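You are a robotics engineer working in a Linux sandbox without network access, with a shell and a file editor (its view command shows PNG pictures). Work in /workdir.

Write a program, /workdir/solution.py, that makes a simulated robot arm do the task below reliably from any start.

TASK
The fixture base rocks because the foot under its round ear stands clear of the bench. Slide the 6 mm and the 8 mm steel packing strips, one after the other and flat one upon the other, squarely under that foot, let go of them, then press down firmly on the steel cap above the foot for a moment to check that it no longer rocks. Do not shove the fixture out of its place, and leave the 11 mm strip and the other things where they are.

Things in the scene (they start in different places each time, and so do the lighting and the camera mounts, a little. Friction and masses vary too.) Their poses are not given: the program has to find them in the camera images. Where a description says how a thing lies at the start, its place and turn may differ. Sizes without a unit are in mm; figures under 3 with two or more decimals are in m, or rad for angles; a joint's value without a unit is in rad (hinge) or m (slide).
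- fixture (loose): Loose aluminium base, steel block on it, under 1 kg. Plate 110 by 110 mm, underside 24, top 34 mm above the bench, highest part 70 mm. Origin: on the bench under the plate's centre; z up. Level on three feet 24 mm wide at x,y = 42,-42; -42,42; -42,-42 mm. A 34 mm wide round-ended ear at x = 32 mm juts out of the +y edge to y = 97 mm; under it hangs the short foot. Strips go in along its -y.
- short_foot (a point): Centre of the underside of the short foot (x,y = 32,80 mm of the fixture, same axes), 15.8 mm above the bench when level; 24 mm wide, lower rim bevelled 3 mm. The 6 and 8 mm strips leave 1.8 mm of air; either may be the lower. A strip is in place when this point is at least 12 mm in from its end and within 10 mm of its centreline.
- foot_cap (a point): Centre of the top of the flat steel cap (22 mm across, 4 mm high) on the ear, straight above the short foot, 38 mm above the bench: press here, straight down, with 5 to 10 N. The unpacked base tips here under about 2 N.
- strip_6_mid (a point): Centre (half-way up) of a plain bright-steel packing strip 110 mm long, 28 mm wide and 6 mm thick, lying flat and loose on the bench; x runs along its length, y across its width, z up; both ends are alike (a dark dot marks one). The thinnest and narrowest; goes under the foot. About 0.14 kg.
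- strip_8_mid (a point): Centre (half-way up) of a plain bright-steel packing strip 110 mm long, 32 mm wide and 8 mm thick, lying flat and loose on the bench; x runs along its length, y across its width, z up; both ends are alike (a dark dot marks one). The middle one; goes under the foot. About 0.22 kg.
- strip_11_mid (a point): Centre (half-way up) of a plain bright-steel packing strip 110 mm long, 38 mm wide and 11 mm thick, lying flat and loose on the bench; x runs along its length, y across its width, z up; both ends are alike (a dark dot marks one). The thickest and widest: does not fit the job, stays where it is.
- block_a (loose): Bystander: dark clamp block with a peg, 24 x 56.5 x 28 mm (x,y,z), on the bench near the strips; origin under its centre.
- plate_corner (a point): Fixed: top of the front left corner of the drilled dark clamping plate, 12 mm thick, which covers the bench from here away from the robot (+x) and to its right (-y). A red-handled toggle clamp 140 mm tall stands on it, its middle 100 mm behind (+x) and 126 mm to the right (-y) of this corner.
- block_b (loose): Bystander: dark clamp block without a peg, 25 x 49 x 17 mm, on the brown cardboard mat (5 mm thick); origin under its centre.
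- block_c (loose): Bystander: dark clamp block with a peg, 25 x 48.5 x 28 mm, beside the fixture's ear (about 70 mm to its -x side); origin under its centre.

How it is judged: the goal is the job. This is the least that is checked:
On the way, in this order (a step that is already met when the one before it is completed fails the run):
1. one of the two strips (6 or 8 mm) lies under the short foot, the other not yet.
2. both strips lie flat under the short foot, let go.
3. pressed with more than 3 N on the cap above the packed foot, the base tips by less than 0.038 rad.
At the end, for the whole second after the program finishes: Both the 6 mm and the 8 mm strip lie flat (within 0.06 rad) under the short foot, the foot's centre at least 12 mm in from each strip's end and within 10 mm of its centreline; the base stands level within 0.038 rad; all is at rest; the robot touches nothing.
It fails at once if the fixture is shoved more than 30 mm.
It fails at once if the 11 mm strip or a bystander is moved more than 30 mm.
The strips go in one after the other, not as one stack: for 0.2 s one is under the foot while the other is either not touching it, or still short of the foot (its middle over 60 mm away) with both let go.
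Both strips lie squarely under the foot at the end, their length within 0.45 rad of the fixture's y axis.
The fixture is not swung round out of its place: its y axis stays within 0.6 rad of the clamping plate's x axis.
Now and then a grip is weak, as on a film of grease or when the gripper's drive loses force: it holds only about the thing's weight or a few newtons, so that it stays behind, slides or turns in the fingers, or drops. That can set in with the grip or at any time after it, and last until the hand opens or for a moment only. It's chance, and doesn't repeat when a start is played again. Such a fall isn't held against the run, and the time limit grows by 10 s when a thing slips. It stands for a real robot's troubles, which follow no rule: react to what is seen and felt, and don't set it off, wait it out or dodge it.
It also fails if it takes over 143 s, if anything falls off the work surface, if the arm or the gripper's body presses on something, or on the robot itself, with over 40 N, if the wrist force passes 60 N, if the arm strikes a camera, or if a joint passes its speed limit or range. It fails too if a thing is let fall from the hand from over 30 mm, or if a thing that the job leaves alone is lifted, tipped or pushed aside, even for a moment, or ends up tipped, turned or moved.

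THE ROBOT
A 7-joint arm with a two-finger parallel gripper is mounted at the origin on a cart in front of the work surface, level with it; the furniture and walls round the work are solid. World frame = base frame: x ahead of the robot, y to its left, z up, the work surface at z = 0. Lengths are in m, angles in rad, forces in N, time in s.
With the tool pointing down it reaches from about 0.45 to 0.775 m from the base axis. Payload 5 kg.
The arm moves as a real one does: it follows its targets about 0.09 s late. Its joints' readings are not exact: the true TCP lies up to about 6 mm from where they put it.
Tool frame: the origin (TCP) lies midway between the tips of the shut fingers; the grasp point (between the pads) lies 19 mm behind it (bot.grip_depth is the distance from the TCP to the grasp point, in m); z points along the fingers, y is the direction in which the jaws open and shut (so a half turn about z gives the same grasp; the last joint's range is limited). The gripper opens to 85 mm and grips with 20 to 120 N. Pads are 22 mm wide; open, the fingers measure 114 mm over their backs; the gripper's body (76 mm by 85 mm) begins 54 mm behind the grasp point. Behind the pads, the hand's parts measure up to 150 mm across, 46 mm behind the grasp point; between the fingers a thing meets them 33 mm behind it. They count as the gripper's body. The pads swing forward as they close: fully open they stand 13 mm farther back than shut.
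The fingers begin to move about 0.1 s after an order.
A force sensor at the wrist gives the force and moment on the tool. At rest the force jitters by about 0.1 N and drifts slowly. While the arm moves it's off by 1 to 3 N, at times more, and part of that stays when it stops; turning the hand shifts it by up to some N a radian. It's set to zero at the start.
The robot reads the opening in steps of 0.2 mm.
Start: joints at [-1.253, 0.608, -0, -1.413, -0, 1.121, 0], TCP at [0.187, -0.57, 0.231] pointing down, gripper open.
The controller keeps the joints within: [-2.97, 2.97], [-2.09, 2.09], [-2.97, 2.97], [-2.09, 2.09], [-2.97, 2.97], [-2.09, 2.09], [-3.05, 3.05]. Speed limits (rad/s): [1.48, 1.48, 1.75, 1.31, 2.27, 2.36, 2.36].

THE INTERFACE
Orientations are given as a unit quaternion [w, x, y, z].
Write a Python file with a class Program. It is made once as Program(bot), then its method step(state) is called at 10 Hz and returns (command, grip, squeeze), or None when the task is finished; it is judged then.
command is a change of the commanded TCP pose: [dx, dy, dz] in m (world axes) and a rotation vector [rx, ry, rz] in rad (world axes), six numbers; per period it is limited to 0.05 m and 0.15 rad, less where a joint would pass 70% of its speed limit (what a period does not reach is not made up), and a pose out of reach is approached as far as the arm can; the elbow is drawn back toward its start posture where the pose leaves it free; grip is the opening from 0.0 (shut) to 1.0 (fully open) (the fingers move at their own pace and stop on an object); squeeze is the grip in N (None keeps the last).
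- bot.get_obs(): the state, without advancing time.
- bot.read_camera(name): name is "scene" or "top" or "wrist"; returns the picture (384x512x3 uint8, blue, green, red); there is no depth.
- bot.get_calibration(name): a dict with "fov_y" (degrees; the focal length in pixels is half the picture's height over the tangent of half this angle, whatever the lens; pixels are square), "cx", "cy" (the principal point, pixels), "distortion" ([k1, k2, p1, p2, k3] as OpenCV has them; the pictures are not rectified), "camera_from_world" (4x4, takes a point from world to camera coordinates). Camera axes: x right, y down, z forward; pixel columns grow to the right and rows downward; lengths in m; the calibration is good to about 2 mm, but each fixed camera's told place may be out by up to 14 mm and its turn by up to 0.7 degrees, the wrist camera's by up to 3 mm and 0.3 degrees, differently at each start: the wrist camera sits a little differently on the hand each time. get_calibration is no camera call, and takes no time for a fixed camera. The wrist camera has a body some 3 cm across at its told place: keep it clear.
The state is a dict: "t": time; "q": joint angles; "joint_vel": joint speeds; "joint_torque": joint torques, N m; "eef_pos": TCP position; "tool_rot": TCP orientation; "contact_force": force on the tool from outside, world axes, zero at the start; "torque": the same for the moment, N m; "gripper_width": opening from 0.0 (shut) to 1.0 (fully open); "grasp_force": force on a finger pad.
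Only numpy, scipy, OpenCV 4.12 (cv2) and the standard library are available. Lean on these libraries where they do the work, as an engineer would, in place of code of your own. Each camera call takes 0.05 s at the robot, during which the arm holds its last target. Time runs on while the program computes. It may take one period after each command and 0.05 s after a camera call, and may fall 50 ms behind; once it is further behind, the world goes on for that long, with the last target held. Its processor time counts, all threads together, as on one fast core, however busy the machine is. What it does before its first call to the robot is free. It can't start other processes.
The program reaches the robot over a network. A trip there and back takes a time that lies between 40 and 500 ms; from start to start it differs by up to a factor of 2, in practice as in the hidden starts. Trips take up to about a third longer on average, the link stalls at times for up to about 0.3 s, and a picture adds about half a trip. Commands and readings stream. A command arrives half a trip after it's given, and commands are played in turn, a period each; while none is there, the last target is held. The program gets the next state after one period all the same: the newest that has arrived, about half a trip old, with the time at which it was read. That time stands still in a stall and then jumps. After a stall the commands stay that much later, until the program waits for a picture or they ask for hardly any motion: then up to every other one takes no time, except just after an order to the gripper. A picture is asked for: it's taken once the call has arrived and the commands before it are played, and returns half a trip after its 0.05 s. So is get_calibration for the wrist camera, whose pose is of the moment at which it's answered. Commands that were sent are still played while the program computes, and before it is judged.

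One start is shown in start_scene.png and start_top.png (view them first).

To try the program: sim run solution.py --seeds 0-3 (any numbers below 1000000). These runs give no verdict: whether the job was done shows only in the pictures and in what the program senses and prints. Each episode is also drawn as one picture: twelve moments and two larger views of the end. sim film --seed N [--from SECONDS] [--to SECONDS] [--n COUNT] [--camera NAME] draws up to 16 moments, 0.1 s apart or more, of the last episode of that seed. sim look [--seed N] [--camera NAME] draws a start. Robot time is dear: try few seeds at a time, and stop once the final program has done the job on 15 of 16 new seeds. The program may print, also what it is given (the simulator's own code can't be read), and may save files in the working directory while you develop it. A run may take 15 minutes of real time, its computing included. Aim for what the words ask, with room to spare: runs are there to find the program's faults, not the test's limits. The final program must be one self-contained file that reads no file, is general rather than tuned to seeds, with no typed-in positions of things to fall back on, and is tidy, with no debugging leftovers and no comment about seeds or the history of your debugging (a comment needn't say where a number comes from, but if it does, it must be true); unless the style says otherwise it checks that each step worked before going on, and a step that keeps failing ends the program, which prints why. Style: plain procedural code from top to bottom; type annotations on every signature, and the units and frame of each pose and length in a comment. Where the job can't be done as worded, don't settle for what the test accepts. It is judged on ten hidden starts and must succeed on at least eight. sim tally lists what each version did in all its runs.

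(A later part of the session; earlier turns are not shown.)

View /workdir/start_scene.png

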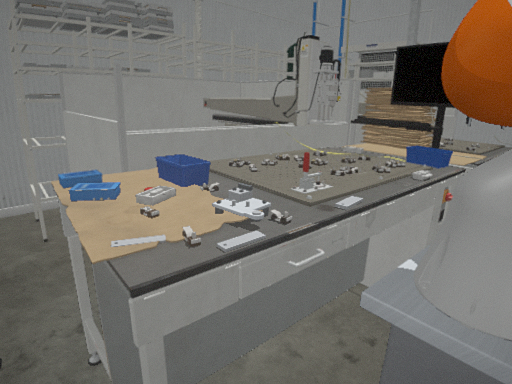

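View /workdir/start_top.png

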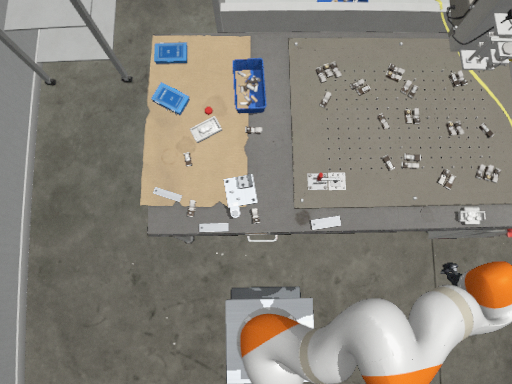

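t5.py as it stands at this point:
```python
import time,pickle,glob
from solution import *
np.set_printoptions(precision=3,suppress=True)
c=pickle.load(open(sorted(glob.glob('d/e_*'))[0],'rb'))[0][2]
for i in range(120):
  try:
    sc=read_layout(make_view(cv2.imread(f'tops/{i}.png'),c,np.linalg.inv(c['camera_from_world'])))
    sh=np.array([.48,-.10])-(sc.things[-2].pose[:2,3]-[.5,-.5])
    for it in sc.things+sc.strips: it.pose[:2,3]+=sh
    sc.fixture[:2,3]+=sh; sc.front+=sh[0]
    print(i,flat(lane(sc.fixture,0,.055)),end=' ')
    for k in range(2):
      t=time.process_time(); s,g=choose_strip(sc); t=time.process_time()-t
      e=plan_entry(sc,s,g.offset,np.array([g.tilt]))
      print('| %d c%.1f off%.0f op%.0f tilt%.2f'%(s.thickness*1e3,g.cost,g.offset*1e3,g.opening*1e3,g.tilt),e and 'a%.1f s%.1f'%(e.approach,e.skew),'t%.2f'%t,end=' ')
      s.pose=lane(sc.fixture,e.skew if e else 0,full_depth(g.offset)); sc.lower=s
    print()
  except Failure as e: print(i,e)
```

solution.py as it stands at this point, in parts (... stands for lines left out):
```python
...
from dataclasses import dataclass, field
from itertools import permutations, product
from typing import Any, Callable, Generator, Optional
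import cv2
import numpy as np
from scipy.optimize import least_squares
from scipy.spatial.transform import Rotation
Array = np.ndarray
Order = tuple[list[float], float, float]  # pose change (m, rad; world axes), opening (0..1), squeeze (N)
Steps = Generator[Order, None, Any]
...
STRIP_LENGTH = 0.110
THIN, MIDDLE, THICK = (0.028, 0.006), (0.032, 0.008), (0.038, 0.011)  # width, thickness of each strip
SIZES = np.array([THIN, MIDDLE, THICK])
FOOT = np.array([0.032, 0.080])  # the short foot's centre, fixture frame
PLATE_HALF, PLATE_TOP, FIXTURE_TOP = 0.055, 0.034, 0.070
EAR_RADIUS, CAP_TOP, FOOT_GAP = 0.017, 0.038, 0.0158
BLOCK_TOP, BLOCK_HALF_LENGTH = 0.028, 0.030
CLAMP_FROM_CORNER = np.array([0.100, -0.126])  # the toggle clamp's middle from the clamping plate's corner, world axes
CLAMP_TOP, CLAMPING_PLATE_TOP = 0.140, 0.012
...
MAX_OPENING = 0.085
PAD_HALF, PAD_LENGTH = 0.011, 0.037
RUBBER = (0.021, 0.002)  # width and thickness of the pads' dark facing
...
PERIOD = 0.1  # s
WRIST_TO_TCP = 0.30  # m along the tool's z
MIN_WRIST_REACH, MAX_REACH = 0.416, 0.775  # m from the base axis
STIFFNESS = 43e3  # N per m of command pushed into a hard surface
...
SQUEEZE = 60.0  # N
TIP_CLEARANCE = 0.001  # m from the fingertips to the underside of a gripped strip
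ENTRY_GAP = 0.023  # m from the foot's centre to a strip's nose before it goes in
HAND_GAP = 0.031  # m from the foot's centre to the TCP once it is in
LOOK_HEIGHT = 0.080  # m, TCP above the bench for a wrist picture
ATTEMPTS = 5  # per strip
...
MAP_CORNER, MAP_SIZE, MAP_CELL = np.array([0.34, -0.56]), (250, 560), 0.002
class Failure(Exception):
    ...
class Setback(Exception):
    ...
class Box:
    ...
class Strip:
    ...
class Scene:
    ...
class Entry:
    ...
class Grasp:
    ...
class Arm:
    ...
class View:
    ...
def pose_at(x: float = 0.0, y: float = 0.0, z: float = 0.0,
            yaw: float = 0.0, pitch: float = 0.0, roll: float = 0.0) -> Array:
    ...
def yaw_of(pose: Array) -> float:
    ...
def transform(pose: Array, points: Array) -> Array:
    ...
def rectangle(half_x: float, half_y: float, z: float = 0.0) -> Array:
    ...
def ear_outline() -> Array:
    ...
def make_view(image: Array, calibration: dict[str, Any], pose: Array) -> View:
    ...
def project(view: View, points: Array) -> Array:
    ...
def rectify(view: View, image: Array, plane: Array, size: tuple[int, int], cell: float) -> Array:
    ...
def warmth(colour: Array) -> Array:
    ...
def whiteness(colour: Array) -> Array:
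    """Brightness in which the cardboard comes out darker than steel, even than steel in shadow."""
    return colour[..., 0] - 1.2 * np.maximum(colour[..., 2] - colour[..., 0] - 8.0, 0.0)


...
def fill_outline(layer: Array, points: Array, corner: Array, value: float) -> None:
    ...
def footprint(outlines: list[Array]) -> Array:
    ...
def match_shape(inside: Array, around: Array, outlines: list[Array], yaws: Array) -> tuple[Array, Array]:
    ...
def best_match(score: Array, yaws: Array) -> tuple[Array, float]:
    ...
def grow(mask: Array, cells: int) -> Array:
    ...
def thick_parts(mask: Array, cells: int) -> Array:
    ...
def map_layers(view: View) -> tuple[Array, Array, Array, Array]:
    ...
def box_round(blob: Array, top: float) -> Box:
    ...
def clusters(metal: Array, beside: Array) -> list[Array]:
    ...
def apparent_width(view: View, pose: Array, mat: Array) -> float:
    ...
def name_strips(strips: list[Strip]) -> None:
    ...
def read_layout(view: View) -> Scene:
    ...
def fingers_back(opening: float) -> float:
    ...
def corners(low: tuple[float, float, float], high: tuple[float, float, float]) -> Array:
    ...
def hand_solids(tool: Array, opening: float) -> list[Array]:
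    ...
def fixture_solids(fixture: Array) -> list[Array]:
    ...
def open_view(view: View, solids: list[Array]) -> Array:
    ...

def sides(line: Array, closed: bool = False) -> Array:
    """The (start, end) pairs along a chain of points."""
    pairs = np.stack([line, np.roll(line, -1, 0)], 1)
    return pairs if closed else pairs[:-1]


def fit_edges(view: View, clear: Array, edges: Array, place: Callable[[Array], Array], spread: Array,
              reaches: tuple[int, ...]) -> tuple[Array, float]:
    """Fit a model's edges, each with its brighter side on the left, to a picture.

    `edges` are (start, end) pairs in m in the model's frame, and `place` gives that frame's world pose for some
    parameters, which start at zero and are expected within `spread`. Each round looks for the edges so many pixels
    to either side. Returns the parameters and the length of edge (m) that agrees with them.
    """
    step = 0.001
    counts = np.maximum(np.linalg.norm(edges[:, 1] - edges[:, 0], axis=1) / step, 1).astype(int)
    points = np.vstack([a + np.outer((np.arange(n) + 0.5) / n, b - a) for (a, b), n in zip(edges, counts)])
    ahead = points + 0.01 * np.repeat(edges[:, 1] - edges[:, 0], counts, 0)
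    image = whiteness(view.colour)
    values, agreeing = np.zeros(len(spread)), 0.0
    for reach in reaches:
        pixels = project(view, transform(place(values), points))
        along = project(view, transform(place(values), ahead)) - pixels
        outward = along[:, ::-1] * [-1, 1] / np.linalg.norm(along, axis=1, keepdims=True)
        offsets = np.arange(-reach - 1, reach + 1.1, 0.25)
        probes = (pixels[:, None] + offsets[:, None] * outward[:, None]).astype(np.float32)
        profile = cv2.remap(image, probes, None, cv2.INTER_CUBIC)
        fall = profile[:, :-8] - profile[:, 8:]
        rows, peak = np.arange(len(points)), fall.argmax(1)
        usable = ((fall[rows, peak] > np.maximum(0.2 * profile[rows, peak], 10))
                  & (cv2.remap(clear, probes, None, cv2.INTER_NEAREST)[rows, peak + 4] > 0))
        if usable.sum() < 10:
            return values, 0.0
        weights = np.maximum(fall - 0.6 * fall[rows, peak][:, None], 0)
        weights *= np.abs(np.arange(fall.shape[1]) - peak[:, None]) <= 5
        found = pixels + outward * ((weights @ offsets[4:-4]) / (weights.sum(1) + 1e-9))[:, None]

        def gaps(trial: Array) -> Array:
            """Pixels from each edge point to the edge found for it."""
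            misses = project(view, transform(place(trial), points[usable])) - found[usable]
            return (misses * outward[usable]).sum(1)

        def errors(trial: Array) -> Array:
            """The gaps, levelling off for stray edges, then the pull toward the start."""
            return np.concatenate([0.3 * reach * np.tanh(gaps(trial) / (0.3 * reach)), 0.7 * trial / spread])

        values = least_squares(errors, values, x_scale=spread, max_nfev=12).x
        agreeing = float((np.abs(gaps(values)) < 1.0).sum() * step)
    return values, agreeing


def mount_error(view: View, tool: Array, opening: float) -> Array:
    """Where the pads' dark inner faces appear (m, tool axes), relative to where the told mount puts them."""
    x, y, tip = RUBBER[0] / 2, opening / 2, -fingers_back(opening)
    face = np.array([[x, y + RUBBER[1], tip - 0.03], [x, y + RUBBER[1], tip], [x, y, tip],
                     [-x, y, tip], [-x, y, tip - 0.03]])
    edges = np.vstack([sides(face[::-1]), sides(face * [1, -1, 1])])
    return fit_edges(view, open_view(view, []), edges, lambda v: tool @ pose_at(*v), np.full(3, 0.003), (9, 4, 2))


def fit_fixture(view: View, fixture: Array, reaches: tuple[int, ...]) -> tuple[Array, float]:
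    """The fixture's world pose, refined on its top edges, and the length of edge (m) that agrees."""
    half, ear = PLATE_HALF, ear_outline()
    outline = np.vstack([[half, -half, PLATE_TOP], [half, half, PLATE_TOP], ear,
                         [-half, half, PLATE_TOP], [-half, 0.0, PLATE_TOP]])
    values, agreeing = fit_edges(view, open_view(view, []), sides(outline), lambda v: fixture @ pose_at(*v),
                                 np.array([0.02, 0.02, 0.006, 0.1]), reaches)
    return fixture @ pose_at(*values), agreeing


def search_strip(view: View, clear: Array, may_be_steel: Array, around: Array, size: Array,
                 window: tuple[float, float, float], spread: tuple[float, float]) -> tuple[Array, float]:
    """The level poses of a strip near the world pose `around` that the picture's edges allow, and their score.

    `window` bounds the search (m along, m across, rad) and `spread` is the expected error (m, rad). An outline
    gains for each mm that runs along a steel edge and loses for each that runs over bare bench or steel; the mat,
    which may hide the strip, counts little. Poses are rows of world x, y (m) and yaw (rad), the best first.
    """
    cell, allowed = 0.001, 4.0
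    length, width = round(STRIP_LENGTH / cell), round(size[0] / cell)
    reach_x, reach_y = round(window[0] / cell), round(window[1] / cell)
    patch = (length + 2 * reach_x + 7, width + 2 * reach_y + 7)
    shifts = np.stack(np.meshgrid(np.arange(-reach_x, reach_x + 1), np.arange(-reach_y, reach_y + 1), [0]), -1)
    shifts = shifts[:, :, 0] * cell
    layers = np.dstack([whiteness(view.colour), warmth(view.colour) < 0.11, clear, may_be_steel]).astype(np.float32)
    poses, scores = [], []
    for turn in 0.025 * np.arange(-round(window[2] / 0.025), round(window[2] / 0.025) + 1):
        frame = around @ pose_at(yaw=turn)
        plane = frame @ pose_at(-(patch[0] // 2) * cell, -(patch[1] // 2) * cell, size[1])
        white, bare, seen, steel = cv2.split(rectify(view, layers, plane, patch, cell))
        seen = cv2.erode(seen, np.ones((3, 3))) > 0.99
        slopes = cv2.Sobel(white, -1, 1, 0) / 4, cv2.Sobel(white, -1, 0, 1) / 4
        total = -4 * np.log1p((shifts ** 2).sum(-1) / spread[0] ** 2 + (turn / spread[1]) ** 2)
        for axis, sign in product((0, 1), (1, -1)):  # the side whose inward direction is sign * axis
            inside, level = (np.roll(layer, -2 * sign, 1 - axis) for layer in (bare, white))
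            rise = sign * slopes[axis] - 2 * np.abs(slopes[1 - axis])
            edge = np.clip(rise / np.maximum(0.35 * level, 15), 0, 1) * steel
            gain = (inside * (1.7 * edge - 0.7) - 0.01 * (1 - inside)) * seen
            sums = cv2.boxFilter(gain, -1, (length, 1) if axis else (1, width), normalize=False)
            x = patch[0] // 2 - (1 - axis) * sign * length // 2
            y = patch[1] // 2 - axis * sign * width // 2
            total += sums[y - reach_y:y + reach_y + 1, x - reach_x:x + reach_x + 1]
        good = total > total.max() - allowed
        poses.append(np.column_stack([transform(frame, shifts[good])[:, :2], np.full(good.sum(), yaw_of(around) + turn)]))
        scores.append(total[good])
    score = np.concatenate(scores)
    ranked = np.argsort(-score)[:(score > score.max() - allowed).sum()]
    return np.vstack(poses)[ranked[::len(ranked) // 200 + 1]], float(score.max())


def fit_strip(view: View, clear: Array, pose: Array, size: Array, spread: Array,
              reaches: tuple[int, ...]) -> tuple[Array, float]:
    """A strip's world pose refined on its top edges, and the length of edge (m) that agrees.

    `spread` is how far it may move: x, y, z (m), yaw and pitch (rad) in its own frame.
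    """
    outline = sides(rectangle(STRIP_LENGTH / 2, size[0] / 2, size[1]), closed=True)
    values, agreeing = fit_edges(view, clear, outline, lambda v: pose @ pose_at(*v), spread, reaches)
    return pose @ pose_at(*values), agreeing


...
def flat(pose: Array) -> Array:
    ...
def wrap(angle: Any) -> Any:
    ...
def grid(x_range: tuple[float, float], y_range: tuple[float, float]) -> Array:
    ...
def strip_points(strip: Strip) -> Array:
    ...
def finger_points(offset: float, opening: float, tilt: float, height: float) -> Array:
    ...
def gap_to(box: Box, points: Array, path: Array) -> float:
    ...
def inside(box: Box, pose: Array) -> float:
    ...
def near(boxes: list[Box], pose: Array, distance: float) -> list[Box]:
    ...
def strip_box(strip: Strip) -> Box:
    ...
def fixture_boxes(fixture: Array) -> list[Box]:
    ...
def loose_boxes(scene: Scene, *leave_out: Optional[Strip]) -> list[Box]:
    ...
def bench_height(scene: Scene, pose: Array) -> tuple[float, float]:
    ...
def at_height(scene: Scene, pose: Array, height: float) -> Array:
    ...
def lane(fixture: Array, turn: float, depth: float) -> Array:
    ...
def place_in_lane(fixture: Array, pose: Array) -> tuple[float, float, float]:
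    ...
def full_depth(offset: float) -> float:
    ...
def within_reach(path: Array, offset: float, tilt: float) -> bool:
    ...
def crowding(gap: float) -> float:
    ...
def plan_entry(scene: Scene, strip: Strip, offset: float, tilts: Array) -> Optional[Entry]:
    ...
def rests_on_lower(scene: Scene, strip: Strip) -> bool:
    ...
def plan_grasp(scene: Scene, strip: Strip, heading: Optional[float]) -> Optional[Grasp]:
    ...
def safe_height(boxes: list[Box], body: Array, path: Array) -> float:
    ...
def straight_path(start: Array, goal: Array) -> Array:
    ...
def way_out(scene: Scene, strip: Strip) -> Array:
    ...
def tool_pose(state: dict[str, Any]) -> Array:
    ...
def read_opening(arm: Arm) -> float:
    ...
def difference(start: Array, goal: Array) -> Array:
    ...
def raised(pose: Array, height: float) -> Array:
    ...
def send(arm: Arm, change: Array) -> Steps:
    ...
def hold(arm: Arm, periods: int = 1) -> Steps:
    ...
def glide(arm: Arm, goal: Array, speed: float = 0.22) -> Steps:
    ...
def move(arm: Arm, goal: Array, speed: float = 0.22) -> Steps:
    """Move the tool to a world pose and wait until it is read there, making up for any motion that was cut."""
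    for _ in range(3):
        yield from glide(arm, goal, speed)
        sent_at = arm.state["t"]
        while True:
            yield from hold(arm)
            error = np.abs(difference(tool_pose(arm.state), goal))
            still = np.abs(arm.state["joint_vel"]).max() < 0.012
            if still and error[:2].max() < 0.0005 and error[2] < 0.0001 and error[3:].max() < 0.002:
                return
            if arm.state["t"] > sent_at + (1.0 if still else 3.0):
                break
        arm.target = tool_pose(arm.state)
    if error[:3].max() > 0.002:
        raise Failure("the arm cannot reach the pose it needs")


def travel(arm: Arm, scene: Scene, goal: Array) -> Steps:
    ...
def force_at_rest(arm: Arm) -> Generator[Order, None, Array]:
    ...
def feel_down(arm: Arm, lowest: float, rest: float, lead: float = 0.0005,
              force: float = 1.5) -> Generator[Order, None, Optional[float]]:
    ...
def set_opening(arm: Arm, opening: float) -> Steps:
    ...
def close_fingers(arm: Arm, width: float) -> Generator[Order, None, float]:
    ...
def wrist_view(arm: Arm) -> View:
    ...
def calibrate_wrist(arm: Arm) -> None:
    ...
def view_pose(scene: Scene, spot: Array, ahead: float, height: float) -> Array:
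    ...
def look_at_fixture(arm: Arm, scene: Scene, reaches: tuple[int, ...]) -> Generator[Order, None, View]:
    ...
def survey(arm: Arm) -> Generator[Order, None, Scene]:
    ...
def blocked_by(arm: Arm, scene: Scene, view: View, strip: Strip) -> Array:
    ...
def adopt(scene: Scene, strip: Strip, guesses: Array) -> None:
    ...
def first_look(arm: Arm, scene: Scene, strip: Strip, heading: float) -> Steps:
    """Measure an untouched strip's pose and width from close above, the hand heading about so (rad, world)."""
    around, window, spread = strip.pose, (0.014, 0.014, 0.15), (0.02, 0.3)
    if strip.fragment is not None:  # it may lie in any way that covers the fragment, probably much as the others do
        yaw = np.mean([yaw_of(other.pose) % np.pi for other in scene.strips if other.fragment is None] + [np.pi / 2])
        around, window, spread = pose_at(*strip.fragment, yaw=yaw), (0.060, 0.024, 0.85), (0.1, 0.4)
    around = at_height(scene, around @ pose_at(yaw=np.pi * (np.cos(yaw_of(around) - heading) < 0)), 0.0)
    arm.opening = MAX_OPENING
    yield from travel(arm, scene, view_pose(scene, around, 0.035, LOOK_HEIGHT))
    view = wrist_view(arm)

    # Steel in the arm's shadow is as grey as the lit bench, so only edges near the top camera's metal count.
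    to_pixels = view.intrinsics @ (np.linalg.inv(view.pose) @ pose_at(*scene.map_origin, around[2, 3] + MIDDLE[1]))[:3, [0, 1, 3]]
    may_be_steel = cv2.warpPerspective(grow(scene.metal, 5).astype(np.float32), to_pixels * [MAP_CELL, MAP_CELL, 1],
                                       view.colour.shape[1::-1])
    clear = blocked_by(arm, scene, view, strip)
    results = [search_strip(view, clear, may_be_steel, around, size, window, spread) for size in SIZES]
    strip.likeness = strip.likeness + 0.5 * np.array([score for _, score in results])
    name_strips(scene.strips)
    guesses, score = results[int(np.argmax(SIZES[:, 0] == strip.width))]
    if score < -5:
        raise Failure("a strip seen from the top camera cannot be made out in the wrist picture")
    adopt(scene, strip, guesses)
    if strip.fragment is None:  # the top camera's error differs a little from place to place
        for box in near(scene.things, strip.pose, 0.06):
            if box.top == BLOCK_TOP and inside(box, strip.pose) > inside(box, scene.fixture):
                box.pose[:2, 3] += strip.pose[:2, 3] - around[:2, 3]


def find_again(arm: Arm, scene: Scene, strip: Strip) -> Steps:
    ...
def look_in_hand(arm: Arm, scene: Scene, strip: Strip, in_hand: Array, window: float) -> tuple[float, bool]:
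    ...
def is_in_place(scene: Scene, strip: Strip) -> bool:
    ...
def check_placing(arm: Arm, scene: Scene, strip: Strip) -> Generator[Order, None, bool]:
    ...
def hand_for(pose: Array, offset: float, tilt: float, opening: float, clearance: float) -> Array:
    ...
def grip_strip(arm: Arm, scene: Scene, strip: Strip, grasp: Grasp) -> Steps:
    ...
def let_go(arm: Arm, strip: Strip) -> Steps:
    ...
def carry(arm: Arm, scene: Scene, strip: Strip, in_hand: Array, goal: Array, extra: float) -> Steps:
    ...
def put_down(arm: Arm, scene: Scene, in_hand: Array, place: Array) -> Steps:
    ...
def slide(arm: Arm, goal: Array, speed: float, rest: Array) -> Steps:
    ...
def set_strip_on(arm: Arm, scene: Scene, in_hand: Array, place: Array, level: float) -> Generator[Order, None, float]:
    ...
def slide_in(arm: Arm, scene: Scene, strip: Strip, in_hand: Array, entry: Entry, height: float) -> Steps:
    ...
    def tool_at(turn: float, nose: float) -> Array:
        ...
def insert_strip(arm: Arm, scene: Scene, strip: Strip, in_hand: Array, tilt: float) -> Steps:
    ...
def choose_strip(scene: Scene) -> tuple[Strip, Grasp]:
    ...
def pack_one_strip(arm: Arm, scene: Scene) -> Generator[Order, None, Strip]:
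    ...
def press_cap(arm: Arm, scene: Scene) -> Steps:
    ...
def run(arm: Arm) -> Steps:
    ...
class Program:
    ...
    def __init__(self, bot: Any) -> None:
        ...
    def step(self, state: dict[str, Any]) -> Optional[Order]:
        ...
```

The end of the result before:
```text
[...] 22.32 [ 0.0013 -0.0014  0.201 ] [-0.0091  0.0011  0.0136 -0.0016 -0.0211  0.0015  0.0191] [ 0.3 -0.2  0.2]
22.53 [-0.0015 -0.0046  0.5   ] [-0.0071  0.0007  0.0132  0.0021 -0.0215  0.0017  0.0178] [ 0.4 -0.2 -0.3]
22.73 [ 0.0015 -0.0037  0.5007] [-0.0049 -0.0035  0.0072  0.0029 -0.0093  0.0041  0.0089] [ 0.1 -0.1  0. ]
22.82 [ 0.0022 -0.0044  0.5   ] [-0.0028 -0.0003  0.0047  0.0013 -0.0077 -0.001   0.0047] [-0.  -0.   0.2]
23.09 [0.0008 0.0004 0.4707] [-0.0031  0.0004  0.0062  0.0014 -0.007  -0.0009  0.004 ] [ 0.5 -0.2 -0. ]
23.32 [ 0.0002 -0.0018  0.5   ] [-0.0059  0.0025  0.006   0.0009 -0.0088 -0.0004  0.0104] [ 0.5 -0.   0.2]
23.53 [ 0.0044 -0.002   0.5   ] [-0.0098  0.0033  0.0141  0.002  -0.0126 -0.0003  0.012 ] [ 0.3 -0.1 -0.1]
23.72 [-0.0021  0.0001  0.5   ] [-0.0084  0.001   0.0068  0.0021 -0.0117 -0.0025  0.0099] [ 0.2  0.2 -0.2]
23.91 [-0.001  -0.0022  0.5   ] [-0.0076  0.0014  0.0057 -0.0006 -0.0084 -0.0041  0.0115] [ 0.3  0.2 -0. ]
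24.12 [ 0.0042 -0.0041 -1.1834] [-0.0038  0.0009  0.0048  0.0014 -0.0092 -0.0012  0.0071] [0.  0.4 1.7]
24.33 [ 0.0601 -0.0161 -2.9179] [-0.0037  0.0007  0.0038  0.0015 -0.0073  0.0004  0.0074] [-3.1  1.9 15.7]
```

```bash
cd /workdir; python3 - <<'E'
s=open('solution.py').read()
s=s.replace("colour[..., 0] - 1.2 * np.maximum","colour[..., 0] - 2.0 * np.maximum")
a=s.index("        sent_at = arm.state"); b=s.index("        arm.target = tool_pose(arm.state)\n    if error")
s=s[:a]+'''        before = arm.state
        while arm.state["t"] < before["t"] + 1.0:  # until it has stood still for a second
            yield from hold(arm)
            error = np.abs(difference(tool_pose(arm.state), goal))
            if error[:2].max() < 0.0005 and error[2] < 0.00008 and error[3:].max() < 0.002:
                return
            if np.abs(difference(tool_pose(before), tool_pose(arm.state))).max() > 0.0003:
                before = arm.state
'''+s[b:]
s=s.replace("def fit_edges(view: View, clear: Array,","def fit_edges(view: View, image: Array, clear: Array,").replace("    image = whiteness(view.colour)\n    values","    values")
s=s.replace("return fit_edges(view, open_view(view, []), edges, lambda v: tool @ pose_at(*v), np.full(3, 0.003), (9, 4, 2))","return fit_edges(view, view.colour[..., 1].copy(), open_view(view, []), edges, lambda v: tool @ pose_at(*v),\n                     np.full(3, 0.003), (9, 4, 2))")
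s=s.replace("fit_edges(view, open_view(view, []), sides(outline), lambda v: fixture @ pose_at(*v),\n                                 np.array","fit_edges(view, whiteness(view.colour), open_view(view, []), sides(outline),\n                                 lambda v: fixture @ pose_at(*v), np.array")
s=s.replace("fit_edges(view, clear, outline, lambda v: pose @ pose_at(*v), spread, reaches)","fit_edges(view, whiteness(view.colour), clear, outline, lambda v: pose @ pose_at(*v),\n                                 spread, reaches)")
open('solution.py','w').write(s)
E
cat > t7.py <<'E'
import pickle,glob,sys
from solution import *
np.set_printoptions(precision=4,suppress=True,linewidth=220)
for f in sys.argv[1:]:
  D=pickle.load(open(f,'rb'))
  for i,n,a,r in D['calls']:
    if n=='search_strip' and a[5][1]<0.003:
        v=make_view(*D['views'][i][:3]); cl=a[1].astype(np.float32)
        g,sc=search_strip(v,cl,a[2].astype(np.float32),*a[3:]); exp=a[3]
        found=pose_at(*g[0,:2],exp[2,3],g[0,2])
        p,ag=fit_strip(v,cl,found,a[4],np.array([0.002, 0.002, 0.002, 0.02, 0.05]), (4, 2))
        print(i,a[4][0],'%.0f'%sc,ag,(np.linalg.inv(exp)@found)[:2,3]*1e3,(np.linalg.inv(exp)@p)[:3,3]*1e3,(transform(p,np.array([[.055,0,0],[-.055,0,0]]))[:,2]-exp[2,3])*1e3)
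E
python3 t7.py $(ls -t d/r_* | head -1)
cat > t8.py <<'E'
import time,pickle,glob
from solution import *
c=pickle.load(open(sorted(glob.glob('d/e_*'))[0],'rb'))[0][2]; o=[]
for i in (5,27,52,53,78,83,104,116,94,6,1,117):
    v=make_view(cv2.imread(f'tops/{i}.png'),c,np.linalg.inv(c['camera_from_world'])); sc=read_layout(v)
    F=sc.fixture@pose_at(*FOOT)@pose_at(.15,-.08,.008,yaw=np.pi/2)@pose_at(yaw=0); r=.00065
    a=np.clip(rectify(v,v.colour,F,(360,460),r),0,255).astype(np.uint8)
    def dr(p,pts,col): cv2.polylines(a,[np.round(transform(np.linalg.inv(F)@p,pts)[:,:2]/r*16).astype(np.int32)],True,col,1,cv2.LINE_AA,4)
    for b in loose_boxes(sc)+fixture_boxes(sc.fixture): dr(b.pose,rectangle(*b.half),(0,0,255) if b.top==.011 else (0,200,200))
    dr(lane(sc.fixture,0,.024),rectangle(.055,.016),(255,0,0)); dr(lane(sc.fixture,0,-.023),rectangle(.055,.016),(255,150,0))
    a=np.ascontiguousarray(a.transpose(1,0,2)); cv2.putText(a,str(i),(5,20),0,.7,(0,0,255),2); o.append(a)
cv2.imwrite('m.png',np.vstack([np.hstack(o[i:i+4]) for i in range(0,12,4)]))
E
python3 t8.py
```

View /workdir/m.png

```text
4 0.028 86 0.161 [ 2. -0.] [ 1.6542 -0.0617 -4.7781] [-5.3919 -4.1643]
5 0.028 62 0.15 [ 0.025  -0.9997] [-1.2158  0.1245 -6.5935] [-8.2383 -4.9486]
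7 0.028 107 0.14100000000000001 [ 1. -0.] [ 0.9111 -0.049  -1.9166] [-2.3098 -1.5233]
8 0.028 95 0.136 [-0.  0.] [-0.8132  0.1603 -3.8674] [-4.5495 -3.1852]
10 0.028 105 0.134 [ 1. -0.] [ 1.0255 -0.0549 -1.9123] [-2.4024 -1.4221]
11 0.028 98 0.131 [0. 0.] [-0.5609  0.1452 -3.8146] [-4.7551 -2.8742]
13 0.028 106 0.136 [ 1. -0.] [ 1.2163 -0.0393 -1.9387] [-2.2856 -1.5917]
14 0.028 99 0.134 [-0.  0.] [-0.4414  0.1595 -3.8861] [-4.6267 -3.1456]
16 0.028 104 0.136 [ 1. -0.] [ 0.8158 -0.0413 -2.0075] [-2.3843 -1.6306]
17 0.028 95 0.139 [ 0. -0.] [-0.8429  0.1679 -3.5146] [-4.4846 -2.5446]
```

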